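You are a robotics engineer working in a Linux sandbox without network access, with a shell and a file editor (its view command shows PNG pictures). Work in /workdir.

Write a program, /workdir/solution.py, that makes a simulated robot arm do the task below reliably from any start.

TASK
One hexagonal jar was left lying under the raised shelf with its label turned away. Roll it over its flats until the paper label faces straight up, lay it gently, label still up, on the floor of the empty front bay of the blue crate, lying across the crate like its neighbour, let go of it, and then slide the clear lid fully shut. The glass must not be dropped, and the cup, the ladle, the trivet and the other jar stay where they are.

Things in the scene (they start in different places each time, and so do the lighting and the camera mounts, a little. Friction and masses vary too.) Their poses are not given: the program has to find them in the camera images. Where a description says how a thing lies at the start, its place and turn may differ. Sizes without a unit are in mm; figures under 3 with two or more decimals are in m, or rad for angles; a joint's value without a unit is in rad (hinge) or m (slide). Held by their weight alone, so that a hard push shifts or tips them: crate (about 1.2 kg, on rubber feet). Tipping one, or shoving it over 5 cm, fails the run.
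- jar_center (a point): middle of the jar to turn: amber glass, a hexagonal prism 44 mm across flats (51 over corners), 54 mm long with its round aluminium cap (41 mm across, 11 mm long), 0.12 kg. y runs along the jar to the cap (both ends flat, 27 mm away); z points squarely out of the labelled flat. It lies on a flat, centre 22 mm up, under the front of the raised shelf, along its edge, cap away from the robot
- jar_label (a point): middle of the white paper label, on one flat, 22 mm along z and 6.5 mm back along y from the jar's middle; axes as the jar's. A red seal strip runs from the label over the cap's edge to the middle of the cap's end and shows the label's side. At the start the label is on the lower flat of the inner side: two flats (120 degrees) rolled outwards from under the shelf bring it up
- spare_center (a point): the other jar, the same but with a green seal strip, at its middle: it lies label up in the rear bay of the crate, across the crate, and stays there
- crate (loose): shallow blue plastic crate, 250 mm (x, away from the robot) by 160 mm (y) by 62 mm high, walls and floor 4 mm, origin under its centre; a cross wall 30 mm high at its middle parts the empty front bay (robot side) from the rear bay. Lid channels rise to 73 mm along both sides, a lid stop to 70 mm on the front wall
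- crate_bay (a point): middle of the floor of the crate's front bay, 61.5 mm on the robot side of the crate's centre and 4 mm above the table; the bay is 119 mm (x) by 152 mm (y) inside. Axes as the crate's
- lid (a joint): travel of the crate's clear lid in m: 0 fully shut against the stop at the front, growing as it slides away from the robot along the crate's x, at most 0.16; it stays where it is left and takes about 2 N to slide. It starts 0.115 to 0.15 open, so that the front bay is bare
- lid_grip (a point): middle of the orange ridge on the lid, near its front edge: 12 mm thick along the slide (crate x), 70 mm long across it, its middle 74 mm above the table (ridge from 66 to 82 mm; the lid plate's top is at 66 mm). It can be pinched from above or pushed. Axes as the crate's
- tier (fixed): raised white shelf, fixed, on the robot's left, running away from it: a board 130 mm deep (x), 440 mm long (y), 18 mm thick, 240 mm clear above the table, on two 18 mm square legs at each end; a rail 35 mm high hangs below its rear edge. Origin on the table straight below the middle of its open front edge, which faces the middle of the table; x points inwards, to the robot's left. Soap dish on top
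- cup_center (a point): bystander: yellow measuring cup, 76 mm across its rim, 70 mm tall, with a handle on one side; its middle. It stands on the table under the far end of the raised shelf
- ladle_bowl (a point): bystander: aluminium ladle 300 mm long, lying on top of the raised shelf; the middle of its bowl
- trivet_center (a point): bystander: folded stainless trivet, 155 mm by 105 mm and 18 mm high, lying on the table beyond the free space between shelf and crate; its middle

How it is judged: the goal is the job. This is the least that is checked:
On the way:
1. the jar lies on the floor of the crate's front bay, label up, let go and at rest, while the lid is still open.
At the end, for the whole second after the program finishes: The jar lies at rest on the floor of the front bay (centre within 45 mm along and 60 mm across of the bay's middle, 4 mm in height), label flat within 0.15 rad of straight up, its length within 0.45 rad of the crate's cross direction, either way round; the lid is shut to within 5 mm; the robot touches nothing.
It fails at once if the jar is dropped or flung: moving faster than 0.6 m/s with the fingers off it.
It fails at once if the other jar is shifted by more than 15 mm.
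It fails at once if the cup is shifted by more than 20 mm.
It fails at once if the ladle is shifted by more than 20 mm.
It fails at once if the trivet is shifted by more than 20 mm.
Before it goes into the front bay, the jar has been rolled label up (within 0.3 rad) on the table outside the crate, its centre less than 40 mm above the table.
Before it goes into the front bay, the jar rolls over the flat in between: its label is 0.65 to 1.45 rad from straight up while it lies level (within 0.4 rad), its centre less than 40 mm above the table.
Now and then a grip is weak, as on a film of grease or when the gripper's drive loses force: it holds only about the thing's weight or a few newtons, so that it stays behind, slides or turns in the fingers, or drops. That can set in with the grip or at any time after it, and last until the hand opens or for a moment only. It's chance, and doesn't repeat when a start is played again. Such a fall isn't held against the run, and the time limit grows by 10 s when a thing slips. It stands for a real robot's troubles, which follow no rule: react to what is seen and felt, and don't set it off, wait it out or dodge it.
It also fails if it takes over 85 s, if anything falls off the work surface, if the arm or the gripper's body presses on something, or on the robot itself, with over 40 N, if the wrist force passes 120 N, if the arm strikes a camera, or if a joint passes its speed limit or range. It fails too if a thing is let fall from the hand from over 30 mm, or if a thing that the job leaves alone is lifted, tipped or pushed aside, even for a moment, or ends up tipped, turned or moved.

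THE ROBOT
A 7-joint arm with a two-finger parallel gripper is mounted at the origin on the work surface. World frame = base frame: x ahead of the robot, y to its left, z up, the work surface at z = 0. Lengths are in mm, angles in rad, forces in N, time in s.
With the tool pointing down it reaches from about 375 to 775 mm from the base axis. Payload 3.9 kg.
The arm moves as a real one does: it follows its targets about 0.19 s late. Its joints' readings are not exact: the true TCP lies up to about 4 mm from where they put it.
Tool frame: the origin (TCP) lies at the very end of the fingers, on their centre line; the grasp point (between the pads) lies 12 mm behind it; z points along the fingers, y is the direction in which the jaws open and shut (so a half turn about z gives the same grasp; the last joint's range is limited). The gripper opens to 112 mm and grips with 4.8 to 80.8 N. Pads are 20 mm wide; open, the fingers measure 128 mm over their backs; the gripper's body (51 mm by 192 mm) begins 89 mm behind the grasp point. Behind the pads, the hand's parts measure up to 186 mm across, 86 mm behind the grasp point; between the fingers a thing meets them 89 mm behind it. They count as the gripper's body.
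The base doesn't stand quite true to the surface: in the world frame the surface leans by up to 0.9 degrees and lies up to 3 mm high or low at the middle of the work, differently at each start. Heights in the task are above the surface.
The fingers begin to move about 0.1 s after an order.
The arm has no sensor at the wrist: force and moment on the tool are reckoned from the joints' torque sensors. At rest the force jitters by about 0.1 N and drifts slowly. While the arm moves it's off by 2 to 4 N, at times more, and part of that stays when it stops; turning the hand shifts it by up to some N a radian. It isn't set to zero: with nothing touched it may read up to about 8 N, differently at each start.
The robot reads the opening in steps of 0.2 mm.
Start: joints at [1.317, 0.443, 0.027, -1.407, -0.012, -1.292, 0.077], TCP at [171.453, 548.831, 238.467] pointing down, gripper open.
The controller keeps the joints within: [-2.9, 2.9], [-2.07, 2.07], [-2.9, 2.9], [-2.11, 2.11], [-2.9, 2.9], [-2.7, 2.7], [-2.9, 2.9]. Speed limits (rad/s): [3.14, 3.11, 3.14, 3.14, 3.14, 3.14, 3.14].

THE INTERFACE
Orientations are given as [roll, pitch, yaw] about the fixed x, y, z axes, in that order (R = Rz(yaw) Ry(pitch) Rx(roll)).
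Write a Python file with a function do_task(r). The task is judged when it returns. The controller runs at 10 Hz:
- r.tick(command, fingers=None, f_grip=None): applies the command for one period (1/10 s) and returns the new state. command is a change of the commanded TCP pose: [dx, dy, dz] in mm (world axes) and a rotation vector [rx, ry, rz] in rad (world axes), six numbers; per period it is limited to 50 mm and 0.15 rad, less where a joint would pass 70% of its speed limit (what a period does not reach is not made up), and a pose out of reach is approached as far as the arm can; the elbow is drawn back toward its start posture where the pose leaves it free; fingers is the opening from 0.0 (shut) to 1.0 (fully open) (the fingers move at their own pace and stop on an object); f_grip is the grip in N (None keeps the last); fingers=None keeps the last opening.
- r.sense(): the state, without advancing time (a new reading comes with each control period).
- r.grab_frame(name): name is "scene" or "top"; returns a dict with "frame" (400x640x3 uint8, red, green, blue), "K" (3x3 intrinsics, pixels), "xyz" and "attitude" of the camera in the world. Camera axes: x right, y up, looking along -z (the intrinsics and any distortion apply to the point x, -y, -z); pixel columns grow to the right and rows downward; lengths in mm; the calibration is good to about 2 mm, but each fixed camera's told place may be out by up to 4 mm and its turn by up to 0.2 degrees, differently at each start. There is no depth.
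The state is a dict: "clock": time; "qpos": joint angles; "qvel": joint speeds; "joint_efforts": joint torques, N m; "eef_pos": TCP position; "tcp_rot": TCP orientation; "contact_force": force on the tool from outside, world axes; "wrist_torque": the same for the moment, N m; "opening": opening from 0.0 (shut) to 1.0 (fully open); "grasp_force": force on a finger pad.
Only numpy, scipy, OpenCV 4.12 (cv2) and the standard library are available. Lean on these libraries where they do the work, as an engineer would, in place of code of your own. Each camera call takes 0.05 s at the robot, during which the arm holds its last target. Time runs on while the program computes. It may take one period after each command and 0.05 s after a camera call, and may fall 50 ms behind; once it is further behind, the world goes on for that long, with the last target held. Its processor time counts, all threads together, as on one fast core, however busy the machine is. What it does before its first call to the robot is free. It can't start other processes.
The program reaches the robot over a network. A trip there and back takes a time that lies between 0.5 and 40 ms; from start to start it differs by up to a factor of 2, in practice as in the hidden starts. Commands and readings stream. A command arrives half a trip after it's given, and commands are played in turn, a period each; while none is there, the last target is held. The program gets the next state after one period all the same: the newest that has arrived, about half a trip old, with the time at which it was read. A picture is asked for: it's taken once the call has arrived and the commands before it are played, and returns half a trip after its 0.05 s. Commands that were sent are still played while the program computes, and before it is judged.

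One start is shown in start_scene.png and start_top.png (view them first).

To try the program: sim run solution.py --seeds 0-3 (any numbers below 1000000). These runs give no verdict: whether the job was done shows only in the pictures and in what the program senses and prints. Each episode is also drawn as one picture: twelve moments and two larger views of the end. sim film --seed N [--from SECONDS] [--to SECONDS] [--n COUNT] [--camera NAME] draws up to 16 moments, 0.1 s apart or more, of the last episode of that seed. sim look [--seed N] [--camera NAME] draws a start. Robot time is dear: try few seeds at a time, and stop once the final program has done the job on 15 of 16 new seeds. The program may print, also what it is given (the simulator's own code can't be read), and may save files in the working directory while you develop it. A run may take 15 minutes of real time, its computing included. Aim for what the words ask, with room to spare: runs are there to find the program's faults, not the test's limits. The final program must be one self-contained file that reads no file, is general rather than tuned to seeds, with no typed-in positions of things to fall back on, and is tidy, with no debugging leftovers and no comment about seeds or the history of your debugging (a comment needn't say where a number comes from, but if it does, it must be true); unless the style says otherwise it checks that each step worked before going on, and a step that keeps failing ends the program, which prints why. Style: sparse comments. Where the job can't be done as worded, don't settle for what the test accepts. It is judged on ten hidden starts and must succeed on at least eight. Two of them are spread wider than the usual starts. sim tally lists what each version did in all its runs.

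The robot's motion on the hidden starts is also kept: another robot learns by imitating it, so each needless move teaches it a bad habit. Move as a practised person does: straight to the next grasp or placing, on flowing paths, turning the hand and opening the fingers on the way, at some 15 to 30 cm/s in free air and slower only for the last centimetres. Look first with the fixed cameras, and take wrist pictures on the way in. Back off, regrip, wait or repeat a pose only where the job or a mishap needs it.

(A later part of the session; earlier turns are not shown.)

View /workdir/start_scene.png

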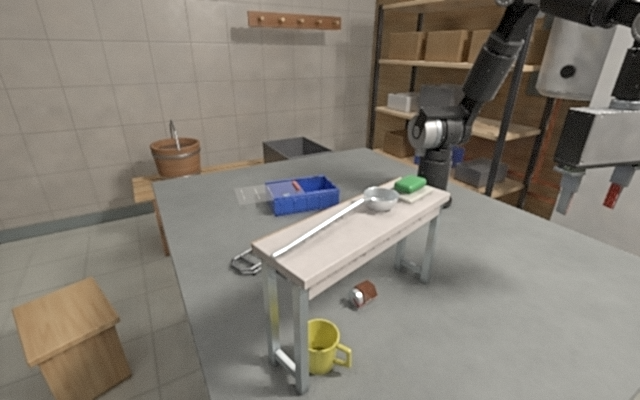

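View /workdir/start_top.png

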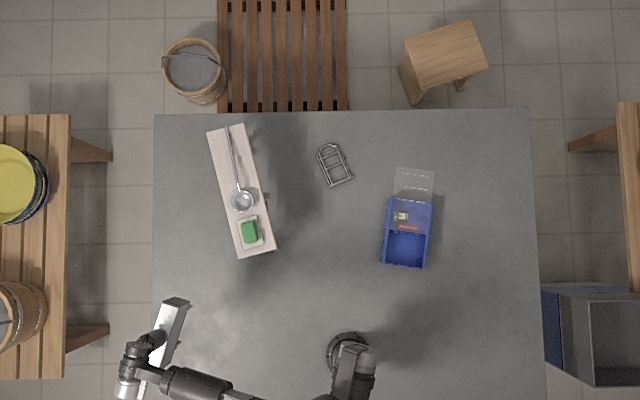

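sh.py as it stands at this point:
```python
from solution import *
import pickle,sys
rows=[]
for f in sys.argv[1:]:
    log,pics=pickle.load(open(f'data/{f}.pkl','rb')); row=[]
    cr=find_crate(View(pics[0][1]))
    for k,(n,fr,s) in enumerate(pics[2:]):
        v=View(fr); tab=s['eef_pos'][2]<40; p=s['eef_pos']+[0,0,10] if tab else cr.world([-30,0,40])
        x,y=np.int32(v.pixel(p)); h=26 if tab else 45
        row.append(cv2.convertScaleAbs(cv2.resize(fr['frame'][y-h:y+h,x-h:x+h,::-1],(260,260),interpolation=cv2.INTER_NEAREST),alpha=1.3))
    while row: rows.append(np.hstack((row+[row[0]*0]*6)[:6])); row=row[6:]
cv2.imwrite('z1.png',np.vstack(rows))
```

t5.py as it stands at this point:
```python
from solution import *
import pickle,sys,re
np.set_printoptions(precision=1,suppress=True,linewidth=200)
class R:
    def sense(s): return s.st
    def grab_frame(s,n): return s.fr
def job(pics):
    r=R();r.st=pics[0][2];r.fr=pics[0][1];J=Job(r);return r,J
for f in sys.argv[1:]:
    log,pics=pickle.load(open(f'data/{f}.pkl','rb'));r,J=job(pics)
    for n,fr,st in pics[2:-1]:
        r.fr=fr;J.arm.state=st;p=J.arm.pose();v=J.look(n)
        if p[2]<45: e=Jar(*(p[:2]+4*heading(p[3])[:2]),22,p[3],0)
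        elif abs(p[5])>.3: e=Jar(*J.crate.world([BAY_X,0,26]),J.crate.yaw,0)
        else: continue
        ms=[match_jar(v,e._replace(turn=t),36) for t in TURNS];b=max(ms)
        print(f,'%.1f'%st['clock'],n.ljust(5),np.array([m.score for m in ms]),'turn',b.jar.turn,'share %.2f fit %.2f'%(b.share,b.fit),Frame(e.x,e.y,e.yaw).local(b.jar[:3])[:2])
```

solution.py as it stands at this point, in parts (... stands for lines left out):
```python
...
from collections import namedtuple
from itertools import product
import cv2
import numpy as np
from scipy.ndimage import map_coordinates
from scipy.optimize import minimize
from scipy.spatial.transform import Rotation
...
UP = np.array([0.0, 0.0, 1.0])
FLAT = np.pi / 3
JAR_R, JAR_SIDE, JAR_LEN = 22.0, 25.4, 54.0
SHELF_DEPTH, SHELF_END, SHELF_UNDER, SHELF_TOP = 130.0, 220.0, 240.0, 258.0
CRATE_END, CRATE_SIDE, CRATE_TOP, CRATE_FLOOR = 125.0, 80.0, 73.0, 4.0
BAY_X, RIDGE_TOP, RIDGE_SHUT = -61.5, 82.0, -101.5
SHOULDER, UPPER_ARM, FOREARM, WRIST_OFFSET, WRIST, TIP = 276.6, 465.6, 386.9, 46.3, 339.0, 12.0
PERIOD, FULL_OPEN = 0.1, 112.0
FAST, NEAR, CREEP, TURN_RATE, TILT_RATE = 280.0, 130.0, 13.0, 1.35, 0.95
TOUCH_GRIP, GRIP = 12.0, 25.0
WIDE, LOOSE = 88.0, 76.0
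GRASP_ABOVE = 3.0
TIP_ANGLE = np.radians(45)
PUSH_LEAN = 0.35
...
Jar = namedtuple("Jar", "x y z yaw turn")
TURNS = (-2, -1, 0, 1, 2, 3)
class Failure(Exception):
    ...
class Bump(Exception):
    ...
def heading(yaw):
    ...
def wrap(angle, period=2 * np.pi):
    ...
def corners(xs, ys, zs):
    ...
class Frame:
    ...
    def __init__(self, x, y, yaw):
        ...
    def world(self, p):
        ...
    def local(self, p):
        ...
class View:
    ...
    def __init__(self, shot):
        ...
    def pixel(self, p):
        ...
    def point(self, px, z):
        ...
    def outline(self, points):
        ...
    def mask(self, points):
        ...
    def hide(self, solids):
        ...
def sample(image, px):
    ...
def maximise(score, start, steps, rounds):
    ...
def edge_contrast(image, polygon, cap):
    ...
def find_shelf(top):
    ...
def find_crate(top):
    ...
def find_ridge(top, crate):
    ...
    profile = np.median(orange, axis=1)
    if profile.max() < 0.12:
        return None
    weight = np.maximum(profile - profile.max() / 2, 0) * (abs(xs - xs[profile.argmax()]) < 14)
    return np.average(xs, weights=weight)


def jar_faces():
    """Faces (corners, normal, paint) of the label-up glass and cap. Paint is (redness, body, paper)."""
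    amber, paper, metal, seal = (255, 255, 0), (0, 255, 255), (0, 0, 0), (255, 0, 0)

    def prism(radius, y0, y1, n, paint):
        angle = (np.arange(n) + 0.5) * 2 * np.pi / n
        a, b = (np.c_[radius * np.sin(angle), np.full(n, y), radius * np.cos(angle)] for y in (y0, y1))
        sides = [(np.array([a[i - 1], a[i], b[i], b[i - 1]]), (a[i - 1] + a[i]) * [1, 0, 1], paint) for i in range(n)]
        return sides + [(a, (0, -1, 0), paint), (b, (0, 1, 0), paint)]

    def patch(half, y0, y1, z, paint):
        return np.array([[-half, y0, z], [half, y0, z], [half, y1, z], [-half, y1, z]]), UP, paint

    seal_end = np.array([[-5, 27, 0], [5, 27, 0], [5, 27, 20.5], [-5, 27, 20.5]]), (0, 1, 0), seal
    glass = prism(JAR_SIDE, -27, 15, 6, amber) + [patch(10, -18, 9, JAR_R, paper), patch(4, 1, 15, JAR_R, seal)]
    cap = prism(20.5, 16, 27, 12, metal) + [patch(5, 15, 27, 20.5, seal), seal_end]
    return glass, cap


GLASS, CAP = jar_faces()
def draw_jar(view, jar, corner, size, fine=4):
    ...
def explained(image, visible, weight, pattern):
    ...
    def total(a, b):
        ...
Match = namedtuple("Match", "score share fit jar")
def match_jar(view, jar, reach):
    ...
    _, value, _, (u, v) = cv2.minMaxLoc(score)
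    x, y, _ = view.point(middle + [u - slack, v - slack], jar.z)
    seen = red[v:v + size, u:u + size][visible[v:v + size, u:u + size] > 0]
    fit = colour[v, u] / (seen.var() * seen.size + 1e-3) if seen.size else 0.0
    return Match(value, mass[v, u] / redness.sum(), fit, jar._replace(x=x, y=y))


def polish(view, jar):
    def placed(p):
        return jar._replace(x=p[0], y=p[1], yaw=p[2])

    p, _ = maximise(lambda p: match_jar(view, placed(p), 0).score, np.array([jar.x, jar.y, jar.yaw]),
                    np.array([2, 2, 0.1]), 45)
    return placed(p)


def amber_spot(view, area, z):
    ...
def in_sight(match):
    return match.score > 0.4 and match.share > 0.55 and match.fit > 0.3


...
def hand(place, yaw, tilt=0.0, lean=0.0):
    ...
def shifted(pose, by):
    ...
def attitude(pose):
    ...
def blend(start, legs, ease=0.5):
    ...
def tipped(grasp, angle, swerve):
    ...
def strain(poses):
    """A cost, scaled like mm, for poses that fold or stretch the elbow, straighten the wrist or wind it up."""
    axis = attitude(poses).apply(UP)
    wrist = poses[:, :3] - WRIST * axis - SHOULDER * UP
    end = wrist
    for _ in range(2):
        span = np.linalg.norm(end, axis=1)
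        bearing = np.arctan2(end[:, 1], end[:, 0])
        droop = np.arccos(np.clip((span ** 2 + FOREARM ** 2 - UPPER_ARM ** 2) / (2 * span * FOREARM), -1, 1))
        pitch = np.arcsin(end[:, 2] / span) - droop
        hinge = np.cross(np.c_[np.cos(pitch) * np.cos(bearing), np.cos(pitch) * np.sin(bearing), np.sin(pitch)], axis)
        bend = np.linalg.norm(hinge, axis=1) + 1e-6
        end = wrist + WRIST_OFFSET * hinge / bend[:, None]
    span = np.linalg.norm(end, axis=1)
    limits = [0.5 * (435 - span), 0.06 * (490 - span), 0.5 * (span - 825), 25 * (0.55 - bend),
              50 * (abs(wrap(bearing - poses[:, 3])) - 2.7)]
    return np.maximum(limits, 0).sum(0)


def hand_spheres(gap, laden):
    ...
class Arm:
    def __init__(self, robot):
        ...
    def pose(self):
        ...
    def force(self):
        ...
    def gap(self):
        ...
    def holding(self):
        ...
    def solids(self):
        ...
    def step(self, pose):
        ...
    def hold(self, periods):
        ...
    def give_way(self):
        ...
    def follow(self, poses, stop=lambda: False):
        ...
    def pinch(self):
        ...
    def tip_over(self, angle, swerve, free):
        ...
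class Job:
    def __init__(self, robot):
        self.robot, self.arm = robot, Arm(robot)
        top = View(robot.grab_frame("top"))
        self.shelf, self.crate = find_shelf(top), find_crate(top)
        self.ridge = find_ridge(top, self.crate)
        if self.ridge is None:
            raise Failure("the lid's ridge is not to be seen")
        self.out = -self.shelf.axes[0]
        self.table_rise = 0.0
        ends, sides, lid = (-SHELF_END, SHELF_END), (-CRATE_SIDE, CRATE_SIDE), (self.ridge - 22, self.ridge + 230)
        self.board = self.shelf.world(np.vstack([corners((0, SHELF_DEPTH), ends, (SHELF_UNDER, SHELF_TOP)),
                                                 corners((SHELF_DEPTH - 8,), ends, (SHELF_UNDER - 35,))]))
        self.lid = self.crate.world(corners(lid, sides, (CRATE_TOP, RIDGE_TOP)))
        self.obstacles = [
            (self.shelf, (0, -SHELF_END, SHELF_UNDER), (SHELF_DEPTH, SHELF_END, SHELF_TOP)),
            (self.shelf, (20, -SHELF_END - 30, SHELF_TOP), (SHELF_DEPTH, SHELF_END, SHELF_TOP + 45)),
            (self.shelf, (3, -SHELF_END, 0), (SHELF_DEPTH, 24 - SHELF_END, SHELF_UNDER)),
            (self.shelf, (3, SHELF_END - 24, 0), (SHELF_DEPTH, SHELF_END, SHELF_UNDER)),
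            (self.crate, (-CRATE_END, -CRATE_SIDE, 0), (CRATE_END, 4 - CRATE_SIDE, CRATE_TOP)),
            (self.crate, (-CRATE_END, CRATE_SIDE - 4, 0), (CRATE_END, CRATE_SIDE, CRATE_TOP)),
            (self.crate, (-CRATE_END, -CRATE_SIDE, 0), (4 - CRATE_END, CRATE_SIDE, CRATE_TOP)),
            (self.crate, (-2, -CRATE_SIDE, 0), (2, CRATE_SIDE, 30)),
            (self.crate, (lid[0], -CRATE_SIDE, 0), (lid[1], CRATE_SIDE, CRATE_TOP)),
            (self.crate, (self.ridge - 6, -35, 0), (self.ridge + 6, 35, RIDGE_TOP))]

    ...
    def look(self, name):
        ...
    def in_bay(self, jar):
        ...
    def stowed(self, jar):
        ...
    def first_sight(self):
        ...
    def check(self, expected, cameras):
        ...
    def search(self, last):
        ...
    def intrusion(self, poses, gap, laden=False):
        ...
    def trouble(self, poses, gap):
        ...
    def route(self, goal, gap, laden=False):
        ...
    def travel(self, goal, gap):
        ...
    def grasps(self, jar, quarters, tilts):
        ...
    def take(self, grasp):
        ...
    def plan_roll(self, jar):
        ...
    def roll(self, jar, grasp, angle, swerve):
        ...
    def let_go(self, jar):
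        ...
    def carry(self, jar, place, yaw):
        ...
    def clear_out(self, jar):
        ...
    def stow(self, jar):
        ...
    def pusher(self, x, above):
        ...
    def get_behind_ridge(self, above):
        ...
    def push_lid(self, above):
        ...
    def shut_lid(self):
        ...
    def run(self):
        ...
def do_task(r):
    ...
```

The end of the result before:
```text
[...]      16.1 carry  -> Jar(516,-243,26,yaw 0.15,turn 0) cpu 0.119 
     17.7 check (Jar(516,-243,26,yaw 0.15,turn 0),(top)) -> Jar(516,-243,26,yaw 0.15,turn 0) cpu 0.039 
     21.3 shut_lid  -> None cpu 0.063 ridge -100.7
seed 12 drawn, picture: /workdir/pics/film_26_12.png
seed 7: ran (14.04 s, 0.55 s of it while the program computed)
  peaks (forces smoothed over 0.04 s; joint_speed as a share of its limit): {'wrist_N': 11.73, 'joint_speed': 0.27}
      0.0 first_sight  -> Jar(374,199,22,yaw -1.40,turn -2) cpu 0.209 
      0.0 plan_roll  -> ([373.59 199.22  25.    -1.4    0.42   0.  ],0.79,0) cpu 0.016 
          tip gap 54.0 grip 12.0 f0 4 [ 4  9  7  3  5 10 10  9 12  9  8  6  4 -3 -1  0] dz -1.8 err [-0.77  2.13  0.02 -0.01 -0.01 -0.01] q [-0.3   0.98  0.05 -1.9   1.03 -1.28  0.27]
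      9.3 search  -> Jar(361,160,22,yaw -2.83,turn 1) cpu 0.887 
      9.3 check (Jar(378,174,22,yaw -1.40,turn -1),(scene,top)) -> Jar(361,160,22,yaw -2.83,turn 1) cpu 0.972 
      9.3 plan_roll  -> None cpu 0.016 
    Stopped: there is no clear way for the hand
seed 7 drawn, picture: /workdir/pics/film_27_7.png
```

```bash
cd /workdir; python3 sh.py c_7 c_13 c_11 c_12; python3 t5.py c_7 c_11 c_12| cut -c1-130; python3 - <<'E'
import pickle,numpy as np
np.set_printoptions(precision=2,suppress=True,linewidth=200)
log,pics=pickle.load(open('/workdir/data/c_13.pkl','rb'))
for c,k,s in log[30:75]: print(round(s['clock'],2),round(np.linalg.norm(c[3:]),3),s['qpos'],s['qvel'],s['contact_force'].round())
E
```

View /workdir/z1.png

View /workdir/pics/film_27_7.png

```text
c_7 6.4 scene [3.2 4.3 3.6 3.1 3.1 3. ] turn -1 share 0.49 fit 0.72 [-0.2 -8.6]
c_7 6.4 top   [2.9 2.9 2.6 4.1 2.9 2.9] turn 1 share 0.73 fit 0.70 [ 18.  -10.2]
c_11 7.0 scene [ 6.2 10.2  6.1  6.3  5.8  5.7] turn -1 share 0.47 fit 0.83 [9.7 8.8]
c_11 7.0 top   [3.9 7.2 2.8 4.3 3.9 3.9] turn -1 share 0.98 fit 0.70 [ 7.3 -2.7]
c_11 10.5 scene [2.1 2.7 2.3 2.1 2.  2. ] turn -1 share 0.63 fit 0.62 [-7.8 21.1]
c_11 10.5 top   [3.1 4.2 7.8 1.9 3.1 3.1] turn 0 share 0.97 fit 0.70 [11.  -4.1]
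c_11 18.2 top   [16.7 14.7 23.9 14.4 16.6 16.6] turn 0 share 1.00 fit 0.82 [3.9 3.9]
c_12 6.8 scene [ 5.4 14.2  3.4  4.9  4.9  4.9] turn -1 share 0.79 fit 0.76 [7.1 2.3]
c_12 6.8 top   [3.4 3.4 2.9 3.5 3.4 3.4] turn 1 share 0.81 fit 0.78 [15.6 -3. ]
c_12 10.4 scene [ 6.   4.5 11.3  6.6  6.6  6.6] turn 0 share 0.84 fit 0.84 [8.7 5. ]
c_12 10.4 top   [1.8 2.1 4.8 1.3 1.8 1.8] turn 0 share 0.99 fit 0.68 [7.7 0.4]
c_12 17.7 top   [13.  11.9 19.8 11.  13.  13. ] turn 0 share 1.00 fit 0.84 [8.7 6.5]
3.33 0.084 [ 0.82  0.15 -0.47 -1.59  0.31 -1.27  2.11] [-0.14 -0.1  -0.1  -0.2  -0.06  0.39  0.91] [5. 3. 2.]
3.43 0.043 [ 0.81  0.14 -0.48 -1.61  0.3  -1.23  2.19] [-0.12 -0.03 -0.02 -0.24 -0.04  0.45  0.73] [4. 2. 3.]
3.53 0.011 [ 0.8   0.14 -0.48 -1.64  0.3  -1.18  2.25] [-0.11  0.01 -0.   -0.29  0.    0.52  0.46] [4. 2. 4.]
3.63 0.0 [ 0.79  0.15 -0.47 -1.67  0.3  -1.13  2.28] [-0.11  0.16  0.14 -0.32  0.03  0.58  0.2 ] [4. 1. 3.]
3.73 0.0 [ 0.77  0.17 -0.46 -1.7   0.31 -1.07  2.29] [-0.12  0.28  0.22 -0.32  0.16  0.61  0.02] [3. 2. 2.]
3.83 0.0 [ 0.76  0.2  -0.43 -1.73  0.33 -1.01  2.29] [-0.12  0.33  0.25 -0.3   0.19  0.62  0.  ] [3. 2. 0.]
3.93 0.0 [ 0.75  0.24 -0.41 -1.76  0.35 -0.94  2.29] [-0.13  0.37  0.27 -0.26  0.21  0.62 -0.1 ] [4. 2. 2.]
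4.03 0.0 [ 0.74  0.28 -0.38 -1.78  0.37 -0.88  2.27] [-0.13  0.39  0.29 -0.22  0.22  0.6  -0.12] [3. 3. 1.]
4.13 0.0 [ 0.72  0.32 -0.35 -1.8   0.39 -0.82  2.26] [-0.14  0.41  0.3  -0.18  0.22  0.59 -0.13] [4. 0. 1.]
4.23 0.0 [ 0.71  0.36 -0.32 -1.82  0.42 -0.76  2.25] [-0.14  0.44  0.31 -0.14  0.23  0.58 -0.13] [5. 2. 4.]
4.33 0.0 [ 0.7   0.4  -0.29 -1.83  0.44 -0.71  2.24] [-0.13  0.45  0.31 -0.09  0.22  0.55 -0.12] [3. 2. 2.]
4.43 0.0 [ 0.68  0.45 -0.26 -1.84  0.46 -0.65  2.22] [-0.12  0.44  0.3  -0.05  0.19  0.5  -0.1 ] [5. 2. 1.]
4.53 0.0 [ 0.67  0.49 -0.23 -1.84  0.47 -0.61  2.22] [-0.1   0.4   0.27  0.    0.14  0.42 -0.06] [5. 3. 1.]
4.63 0.0 [ 0.66  0.53 -0.2  -1.84  0.49 -0.57  2.21] [-0.09  0.35  0.23 -0.    0.09  0.33 -0.02] [ 3.  3. -0.]
4.73 0.0 [ 0.65  0.56 -0.18 -1.84  0.49 -0.54  2.21] [-0.07  0.29  0.19  0.06  0.05  0.26 -0.  ] [2. 1. 0.]
4.83 0.0 [ 0.65  0.59 -0.16 -1.83  0.5  -0.52  2.21] [-0.06  0.25  0.16  0.08  0.02  0.21 -0.  ] [5. 3. 2.]
4.93 0.0 [ 0.64  0.61 -0.15 -1.82  0.5  -0.5   2.22] [-0.05  0.18  0.13  0.05 -0.    0.14  0.05] [4. 3. 1.]
5.03 0.0 [ 0.64  0.62 -0.14 -1.82  0.5  -0.49  2.22] [-0.05  0.1   0.1   0.02 -0.    0.09  0.06] [3. 2. 1.]
5.13 0.0 [ 0.63  0.63 -0.13 -1.82  0.49 -0.48  2.23] [-0.04  0.04  0.07  0.   -0.07  0.05  0.06] [4. 2. 2.]
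5.23 0.0 [ 0.63  0.63 -0.12 -1.82  0.48 -0.48  2.23] [-0.04  0.    0.06 -0.   -0.07  0.03  0.06] [3. 2. 1.]
5.33 0.0 [ 0.62  0.63 -0.12 -1.82  0.48 -0.48  2.24] [-0.04 -0.    0.06 -0.   -0.07  0.02  0.05] [3. 2. 2.]
5.43 0.0 [ 0.62  0.63 -0.11 -1.82  0.47 -0.47  2.24] [-0.04  0.    0.05  0.   -0.06  0.02  0.05] [3. 2. 2.]
5.53 0.0 [ 0.62  0.63 -0.11 -1.82  0.47 -0.47  2.25] [-0.03 -0.    0.05 -0.   -0.06  0.02  0.05] [ 1.  1. 13.]
5.63 0.0 [ 0.61  0.63 -0.1  -1.82  0.46 -0.47  2.25] [-0.03 -0.    0.05 -0.   -0.05  0.01  0.05] [-1.  0. 23.]
5.73 0.013 [ 0.61  0.63 -0.1  -1.82  0.45 -0.47  2.26] [-0.04 -0.01  0.05 -0.01 -0.04  0.02  0.02] [-1. -0. 29.]
5.83 0.038 [ 0.6   0.63 -0.09 -1.82  0.45 -0.46  2.25] [-0.14 -0.05  0.15 -0.09  0.    0.12 -0.14] [-1.  1. 26.]
5.93 0.06 [ 0.58  0.62 -0.06 -1.84  0.46 -0.44  2.22] [-0.39 -0.12  0.38 -0.23  0.18  0.29 -0.49] [ 1.  3. 24.]
6.03 0.08 [ 0.52  0.6  -0.01 -1.87  0.49 -0.41  2.15] [-0.78 -0.19  0.74 -0.38  0.43  0.45 -0.94] [ 4.  2. 24.]
6.13 0.094 [ 0.42  0.58  0.09 -1.91  0.55 -0.36  2.04] [-1.28 -0.2   1.22 -0.51  0.7   0.55 -1.44] [ 4.  1. 26.]
6.23 0.103 [ 0.26  0.57  0.24 -1.97  0.63 -0.3   1.87] [-1.78 -0.08  1.68 -0.57  0.93  0.56 -1.85] [ 5. -1. 34.]
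6.33 0.106 [ 0.07  0.57  0.41 -2.03  0.73 -0.25  1.67] [-1.87  0.1   1.74 -0.55  1.04  0.36 -2.05] [ 7.  2. 13.]
6.43 0.103 [-0.09  0.59  0.56 -2.07  0.85 -0.23  1.46] [-1.36  0.29  1.07 -0.27  1.23  0.03 -2.13] [ 6.  4. 16.]
6.53 0.094 [-0.2   0.62  0.64 -2.08  0.97 -0.24  1.24] [-0.98  0.39  0.58 -0.09  1.21 -0.26 -2.14] [ 6.  3. 28.]
6.63 0.08 [-0.29  0.67  0.68 -2.09  1.08 -0.28  1.03] [-0.86  0.53  0.35  0.    0.91 -0.51 -1.91] [ 7.  2. 31.]
6.73 0.06 [-0.37  0.73  0.71 -2.09  1.15 -0.33  0.87] [-0.71  0.58  0.24  0.    0.42 -0.54 -1.36] [ 9.  1. 27.]
6.83 0.038 [-0.43  0.78  0.73 -2.08  1.17 -0.39  0.76] [-0.48  0.51  0.1   0.09  0.09 -0.52 -0.85] [ 8.  0. 26.]
6.93 0.013 [-0.47  0.82  0.73 -2.07  1.17 -0.43  0.7 ] [-0.27  0.37 -0.    0.11 -0.   -0.42 -0.5 ] [ 7.  1. 24.]
7.03 0.0 [-0.49  0.85  0.73 -2.07  1.17 -0.46  0.66] [-0.1   0.22 -0.04  0.05  0.   -0.33 -0.28] [ 0. -4.  7.]
7.13 0.0 [-0.49  0.87  0.72 -2.06  1.17 -0.48  0.64] [ 0.01  0.07 -0.08  0.04 -0.   -0.18 -0.16] [0. 0. 6.]
7.23 0.0 [-0.49  0.87  0.71 -2.06  1.18 -0.49  0.62] [ 0.01  0.   -0.11  0.05  0.08 -0.09 -0.1 ] [3. 3. 3.]
7.47 0.005 [-0.48  0.87  0.69 -2.05  1.19 -0.51  0.61] [ 0.03 -0.   -0.05  0.01  0.03 -0.04 -0.03] [ 2. -1. 11.]
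7.57 0.031 [-0.48  0.87  0.68 -2.05  1.2  -0.52  0.61] [ 0.07 -0.01 -0.1   0.03  0.04 -0.06 -0.  ] [ 2. -7. 21.]
7.67 0.068 [-0.46  0.86  0.67 -2.04  1.2  -0.52  0.62] [ 0.24 -0.18 -0.19  0.03  0.   -0.01  0.27] [ 1. -8. 28.]
7.77 0.093 [-0.42  0.83  0.64 -2.04  1.19 -0.52  0.66] [ 0.52 -0.41 -0.36  0.07 -0.22  0.06  0.67] [ 5. -6. 26.]
7.87 0.097 [-0.35  0.78  0.59 -2.03  1.15 -0.51  0.75] [ 0.86 -0.57 -0.57  0.14 -0.53  0.13  1.14] [ 5. -2. 34.]
```

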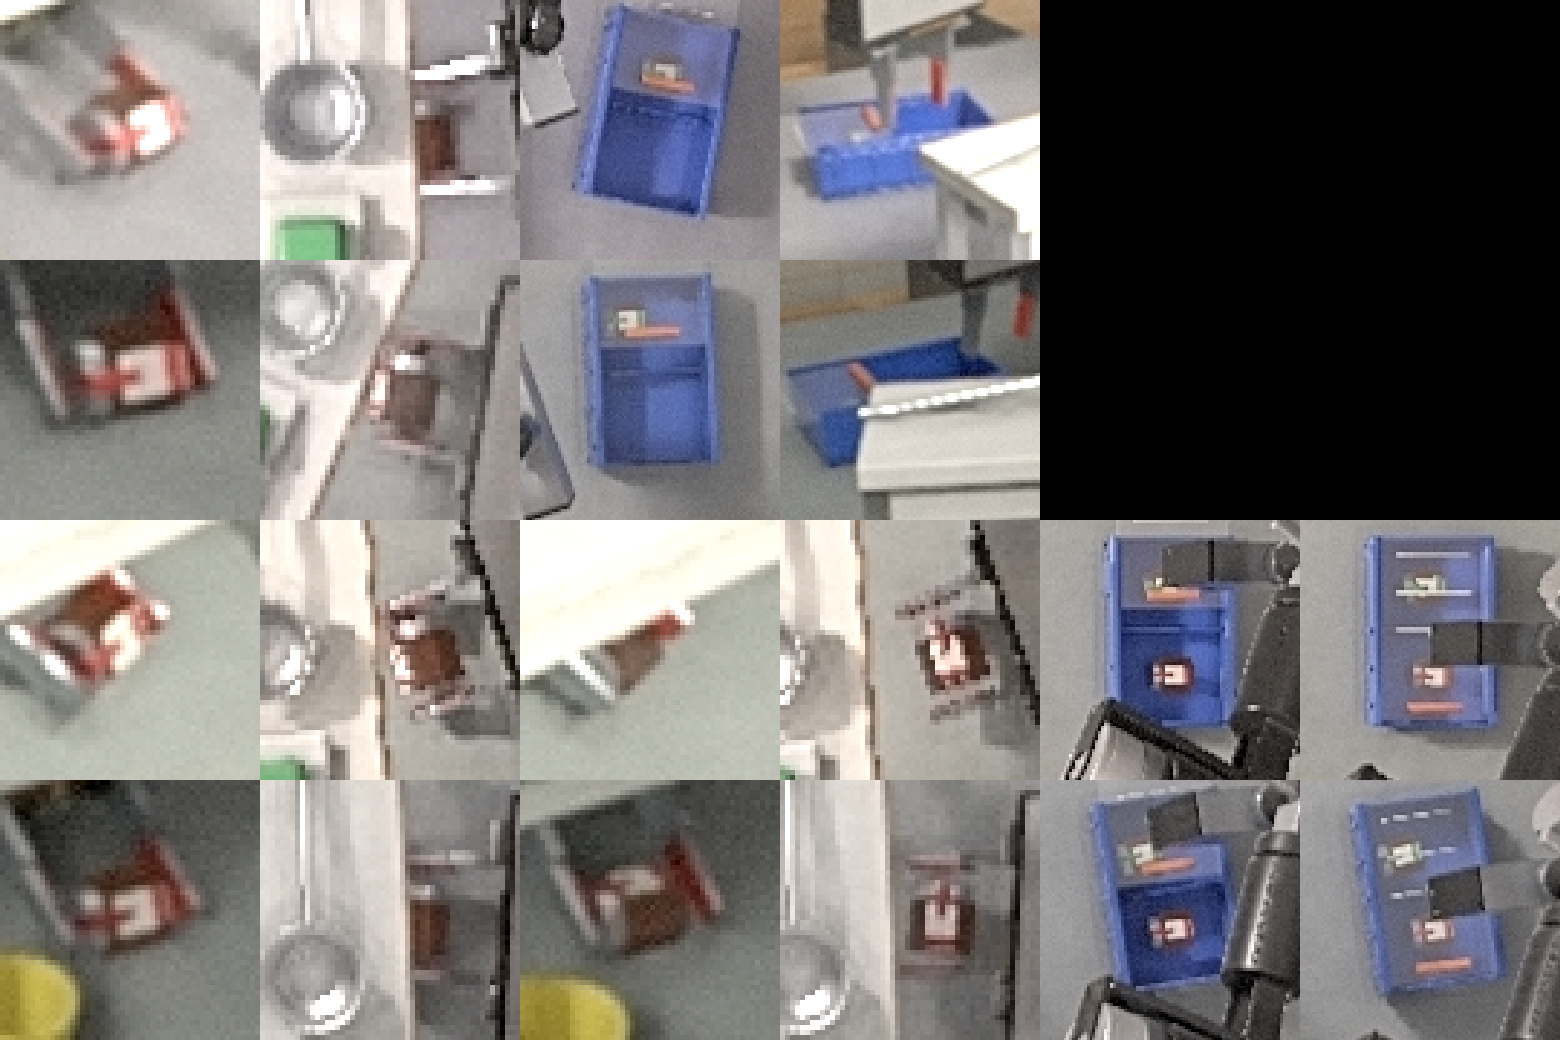

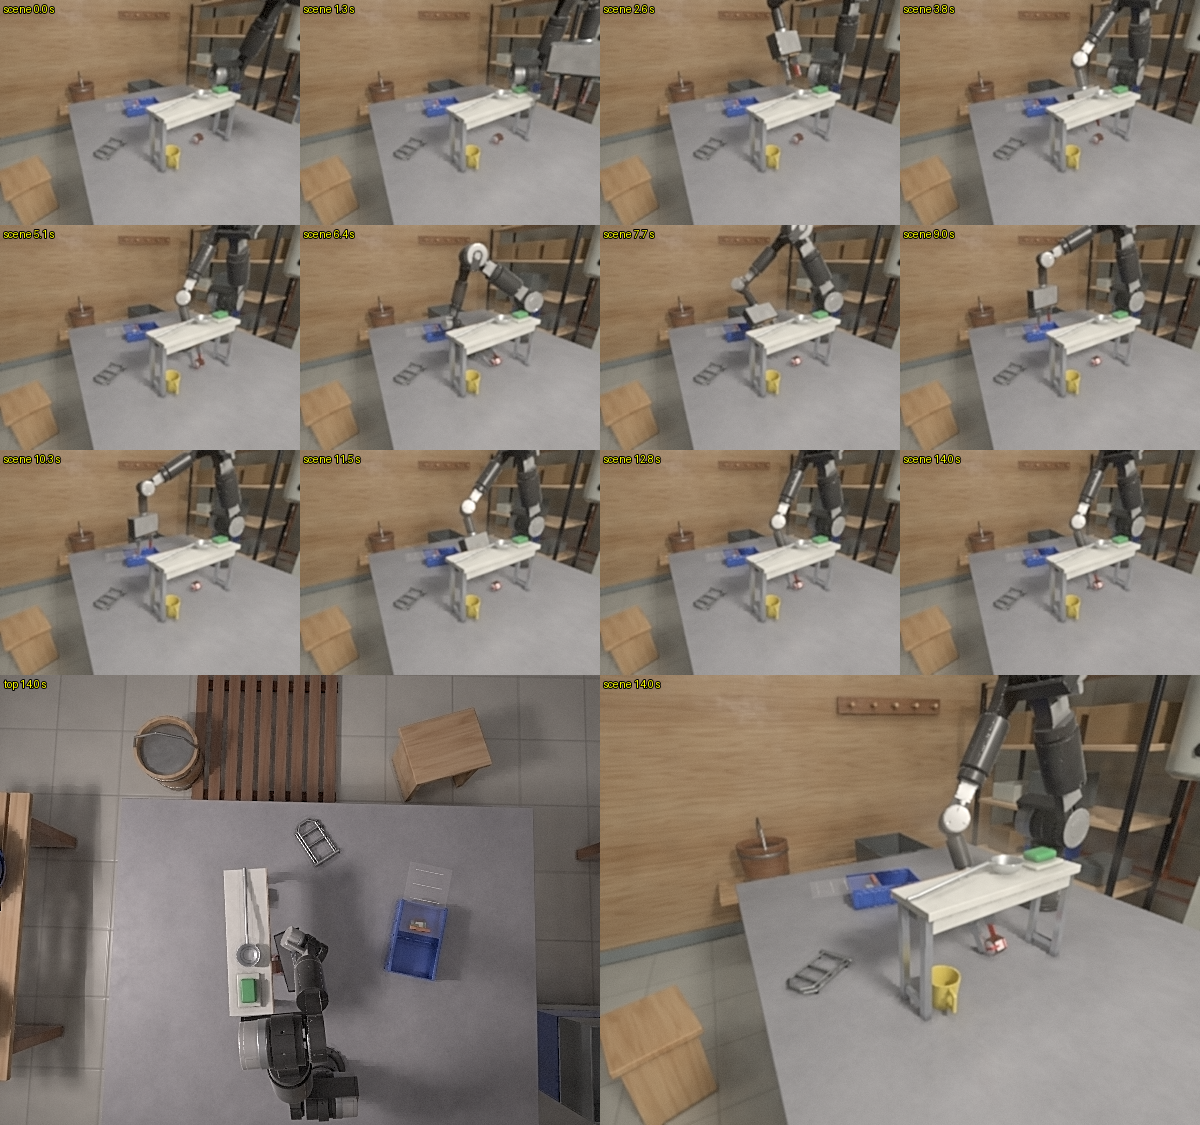

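```bash
cd /workdir; cat > ed.py <<'E'
s=open('solution.py').read()
def rep(a,b,new):
    global s
    i=s.index(a);j=s.index(b,i);s=s[:i]+new+s[j:]
def sub(a,b):
    global s
    assert a in s,a
    s=s.replace(a,b)
def save(): open('solution.py','w').write(s)
E
python3 - <<'E'
exec(open('ed.py').read())
rep("def jar_faces","def polish",'''def jar_model():
    """Corners, normals and paint (redness, glass, paper) of the label-up jar's faces, glass first."""
    amber, paper, metal, seal = (255, 255, 0), (0, 0, 255), (0, 0, 0), (255, 0, 0)

    def prism(radius, y0, y1, n, paint):
        angle = (np.arange(n) + 0.5) * 2 * np.pi / n
        a, b = (np.c_[radius * np.sin(angle), np.full(n, y), radius * np.cos(angle)] for y in (y0, y1))
        sides = [([a[i - 1], a[i], b[i], b[i - 1]], (a[i - 1] + a[i]) * [1, 0, 1], paint) for i in range(n)]
        return sides + [(a, (0, -1, 0), paint), (b, (0, 1, 0), paint)]

    def patch(half, y0, y1, z, paint):
        return [[-half, y0, z], [half, y0, z], [half, y1, z], [-half, y1, z]], UP, paint

    glass = prism(JAR_SIDE, -27, 15, 6, amber) + [patch(10, -18, 9, JAR_R, paper), patch(4, 1, 15, JAR_R, seal)]
    cap = prism(20.5, 16, 27, 12, metal) + [patch(5, 15, 27, 20.5, seal)]
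    cap += [([[-5, 27, 0], [5, 27, 0], [5, 27, 20.5], [-5, 27, 20.5]], (0, 1, 0), seal)]
    points, normals, paints = zip(*glass, *cap)
    padded = np.array([np.pad(face, ((0, 12 - len(face)), (0, 0)), mode="edge") for face in points], float)
    return padded, np.array(normals, float), paints, len(glass)


FACES, NORMALS, PAINTS, GLASS_FACES = jar_model()


def draw_jar(view, jar, corner, size, fine=4):
    axes = Rotation.from_euler("yz", [jar.turn * FLAT, jar.yaw]).as_matrix().T
    eye = axes @ (view.eye - jar[:3])
    facing = ((eye - FACES[:, 0]) * NORMALS).sum(1) > 0
    outlines = np.int32(((view.pixel(FACES @ axes + jar[:3]) - corner + 0.5) * fine - 0.5) * 16)
    im = np.zeros((size * fine, size * fine, 3), np.uint8)
    for i in np.roll(np.arange(len(FACES)), 0 if eye[1] > 15 else -GLASS_FACES):
        if facing[i]:
            cv2.fillConvexPoly(im, outlines[i], PAINTS[i], shift=4)
    layers = cv2.split(np.float32(cv2.resize(im, (size, size), interpolation=cv2.INTER_AREA)) / 255)
    return [cv2.GaussianBlur(layer, (0, 0), blur) for layer, blur in zip(layers, (1.2, 0.5, 0.5))]


def explained(image, visible, pattern):
    """At every shift, how much of the image's variation a pattern accounts for, and how much of it is in sight."""
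    def total(a, b):
        return cv2.matchTemplate(a, b, cv2.TM_CCORR)

    seen, window = (image - image.mean()) * visible, np.ones_like(pattern)
    count, mass = total(visible, window) + 1e-3, total(visible, pattern)
    covariance = total(seen, pattern) - total(seen, window) * mass / count
    variance = total(visible, pattern ** 2) - mass ** 2 / count
    return covariance * abs(covariance) / (variance + 1), mass / (pattern.sum() + 1e-3)


Match = namedtuple("Match", "score share fit jar")


def match_jar(view, jar, reach):
    """Best match within `reach` of a guess, with the share of the jar in sight and of the colour explained."""
    scale = view.K[0, 0] / np.linalg.norm(view.eye - jar[:3])
    size, slack = 2 * int(42 * scale) + 5, int(np.ceil(reach * scale))
    middle = view.pixel(jar[:3])
    corner = np.int32(np.round(middle)) - size // 2
    span, centre = size + 2 * slack, tuple(map(float, corner + size // 2))
    red, light, visible = (cv2.getRectSubPix(im, (span, span), centre) for im in (view.red, view.light, view.visible))
    redness, glass, paper = draw_jar(view, jar, corner, size)
    colour, share = explained(red, visible, redness)
    dark = explained(-light, visible, glass)[0]
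    bright = explained(light, visible, paper)[0]
    limit = np.maximum(colour, 0)
    score = colour + np.clip(0.1 * dark, 0, 0.3 * limit) + np.clip(0.4 * bright, -limit, limit)
    _, value, _, (u, v) = cv2.minMaxLoc(score)
    x, y, _ = view.point(middle + [u - slack, v - slack], jar.z)
    seen = red[v:v + size, u:u + size][visible[v:v + size, u:u + size] > 0]
    fit = colour[v, u] / (seen.var() * seen.size + 1e-3) if seen.size else 0.0
    return Match(value, share[v, u], fit, jar._replace(x=x, y=y))


''')
sub("match.share > 0.55","match.share > 0.4")
sub('''        self.board = self.shelf.world(np.vstack([corners((0, SHELF_DEPTH), ends,''','''        self.board = self.shelf.world(np.vstack([corners((-5, SHELF_DEPTH), ends,''')
save()
E
python3 t5.py a_1 b_13 b_8 b_10 c_7 c_11 c_12 c_13| cut -c1-130; cat > t6.py <<'E'
from solution import *
import solution,pickle,inspect
src=inspect.getsource(strain).replace("return np.maximum(limits, 0).sum(0)","return bend,span"); exec(src)
np.set_printoptions(precision=2,suppress=True,linewidth=200)
for f in ('c_13','c_11','c_7'):
    log,pics=pickle.load(open(f'data/{f}.pkl','rb'))
    for c,k,s in log[48:66:3]:
        a=Arm.__new__(Arm);a.state=s;p=a.pose();print(f,p,strain(p[None]),s['qpos'][[3,5]])
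E
python3 t6.py
```

```text
a_1 6.9 scene [ 6.6 11.1  8.8  7.   7.   6.9] turn -1 share 0.48 fit 0.71 [ 5.3 11.7]
a_1 6.9 top   [4.6 4.6 2.8 3.8 4.6 4.6] turn -1 share 0.87 fit 0.88 [ 3.8 -0.8]
a_1 10.7 scene [3.1 2.1 3.7 3.7 3.7 3.7] turn 0 share 0.25 fit 0.91 [7.9 9.3]
a_1 10.7 top   [2.7 2.9 8.4 1.3 2.7 2.7] turn 0 share 0.95 fit 0.72 [ 7.5 -1.6]
b_13 6.7 scene [ 8.5 20.6  6.   6.3  6.3  6.3] turn -1 share 0.74 fit 0.69 [ 2.2 -4.8]
b_13 6.7 top   [2.  3.3 1.3 2.  2.  2. ] turn -1 share 0.92 fit 0.81 [-7.9  3.8]
b_13 10.2 scene [5.1 4.8 8.8 5.4 5.4 5.4] turn 0 share 0.71 fit 0.70 [ 7.2 -5.1]
b_13 10.2 top   [1.5 1.5 2.  0.7 1.5 1.5] turn 0 share 0.97 fit 0.64 [-0.1  7.8]
b_13 18.4 top   [ 9.3  8.7 16.5  8.7  9.3  9.3] turn 0 share 1.00 fit 0.76 [4.  3.7]
b_8 6.5 scene [2.6 6.5 2.2 2.6 2.6 2.6] turn -1 share 0.67 fit 0.77 [1.5 2.5]
b_8 6.5 top   [3.6 3.6 3.4 3.5 3.6 3.6] turn -1 share 0.46 fit 0.87 [ 3.8 -4. ]
b_8 10.1 scene [1.9 2.4 4.  1.9 1.9 1.9] turn 0 share 0.69 fit 0.71 [8.5 4. ]
b_8 10.1 top   [1.6 1.5 4.  1.3 1.6 1.6] turn 0 share 0.91 fit 0.62 [ 7.6 -4.3]
b_8 16.9 top   [12.6 13.4 23.5 11.3 12.6 12.7] turn 0 share 1.00 fit 0.78 [ 0.4 -3.9]
b_10 6.8 scene [2.5 4.5 1.4 1.8 1.8 1.8] turn -1 share 0.78 fit 0.74 [ 4.4 -5.1]
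b_10 6.8 top   [1.4 1.4 1.  1.4 1.4 1.4] turn 1 share 0.55 fit 0.74 [ 14.  -13.6]
b_10 10.4 scene [1.6 2.3 3.6 1.8 1.7 1.7] turn 0 share 0.82 fit 0.68 [11.3 -1.5]
b_10 10.4 top   [0.9 0.8 1.8 0.7 0.9 0.9] turn 0 share 0.83 fit 0.47 [  9.4 -10.4]
b_10 18.1 top   [ 8.8  9.1 18.1  7.7  8.9  8.9] turn 0 share 1.00 fit 0.84 [-6.7  5.5]
c_7 6.4 scene [3.5 4.5 3.5 3.4 3.4 3.3] turn -1 share 0.49 fit 0.72 [-0.2 -8.6]
c_7 6.4 top   [3.4 3.4 3.  3.4 3.4 3.4] turn 3 share 0.43 fit 0.89 [ 2.8 -8.1]
c_11 7.0 scene [ 7.  10.   5.7  7.1  6.5  6.5] turn -1 share 0.47 fit 0.83 [9.7 8.8]
c_11 7.0 top   [4.8 8.5 3.1 4.7 4.8 4.8] turn -1 share 0.93 fit 0.72 [ 6.1 -6.3]
c_11 10.5 scene [2.7 2.1 2.8 2.7 2.6 2.6] turn 0 share 0.36 fit 0.91 [12.  10.6]
c_11 10.5 top   [4.  4.4 7.8 1.9 4.  4. ] turn 0 share 0.97 fit 0.70 [11.  -4.1]
c_11 18.2 top   [16.7 14.9 27.  14.6 16.6 16.6] turn 0 share 1.00 fit 0.82 [3.9 3.9]
c_12 6.8 scene [ 6.5 14.4  3.3  5.   5.   5. ] turn -1 share 0.79 fit 0.76 [7.1 2.3]
c_12 6.8 top   [4.  4.  3.4 3.8 4.  4. ] turn -1 share 0.53 fit 0.91 [ 4.1 -3.6]
c_12 10.4 scene [ 7.   4.4 11.5  7.6  7.6  7.6] turn 0 share 0.84 fit 0.84 [8.7 5. ]
c_12 10.4 top   [2.1 2.2 5.3 1.  2.1 2.1] turn 0 share 0.97 fit 0.67 [7.7 0.4]
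c_12 17.7 top   [13.  13.1 26.6 12.1 13.  13. ] turn 0 share 1.00 fit 0.84 [8.7 6.5]
c_13 7.2 scene [11.7 21.8  7.   6.4  6.3  6.3] turn -1 share 0.76 fit 0.63 [ 7.5 -3.9]
c_13 7.2 top   [1.  1.9 0.9 0.8 1.  1. ] turn -1 share 0.94 fit 0.74 [-4.6  3.2]
c_13 [493.68 311.96  28.02  -2.1    0.3   -0.  ] (array([0.44]), array([514.08])) [-1.82 -0.48]
c_13 [495.98 313.14  26.31  -2.1    0.3    0.  ] (array([0.43]), array([515.7])) [-1.82 -0.47]
c_13 [497.76 314.    25.97  -2.1    0.3    0.  ] (array([0.43]), array([517.1])) [-1.82 -0.47]
c_13 [498.26 313.62  26.15  -2.07   0.36   0.01] (array([0.4]), array([509.11])) [-1.87 -0.41]
c_13 [495.4  311.93  26.56  -1.97   0.55  -0.  ] (array([0.43]), array([490.27])) [-2.03 -0.25]
c_13 [490.9  304.06  25.69  -1.87   0.74  -0.01] (array([0.61]), array([477.83])) [-2.09 -0.28]
c_11 [374.27 347.82  25.79  -1.62   0.36  -0.  ] (array([0.45]), array([463.36])) [-1.97 -0.51]
c_11 [374.79 348.29  25.8   -1.62   0.36   0.  ] (array([0.45]), array([463.73])) [-1.97 -0.51]
c_11 [375.73 349.16  23.16  -1.59   0.41  -0.  ] (array([0.47]), array([463.22])) [-1.99 -0.51]
c_11 [376.68 342.5   23.77  -1.48   0.6    0.  ] (array([0.6]), array([459.82])) [-2.04 -0.58]
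c_11 [376.06 334.45  19.25  -1.37   0.87  -0.01] (array([0.81]), array([481.23])) [-2.   -0.81]
c_11 [379.49 329.41  18.34  -1.27   1.08  -0.01] (array([0.92]), array([520.28])) [-1.9 -1. ]
c_7 [373.93 201.48  26.14  -1.39   0.43   0.01] (array([0.62]), array([435.16])) [-2.04 -0.75]
c_7 [371.42 198.82  26.95  -1.39   0.58  -0.  ] (array([0.7]), array([440.43])) [-2.04 -0.84]
c_7 [371.08 192.35  27.34  -1.39   0.83  -0.01] (array([0.84]), array([458.71])) [-2.01 -1.04]
c_7 [372.39 186.21  26.26  -1.41   1.08  -0.02] (array([0.94]), array([486.09])) [-1.94 -1.21]
c_7 [375.64 181.46  24.06  -1.41   1.19  -0.01] (array([0.97]), array([502.49])) [-1.9  -1.28]
c_7 [377.35 178.66  26.22  -1.39   1.2    0.  ] (array([0.97]), array([505.48])) [-1.9  -1.29]
```

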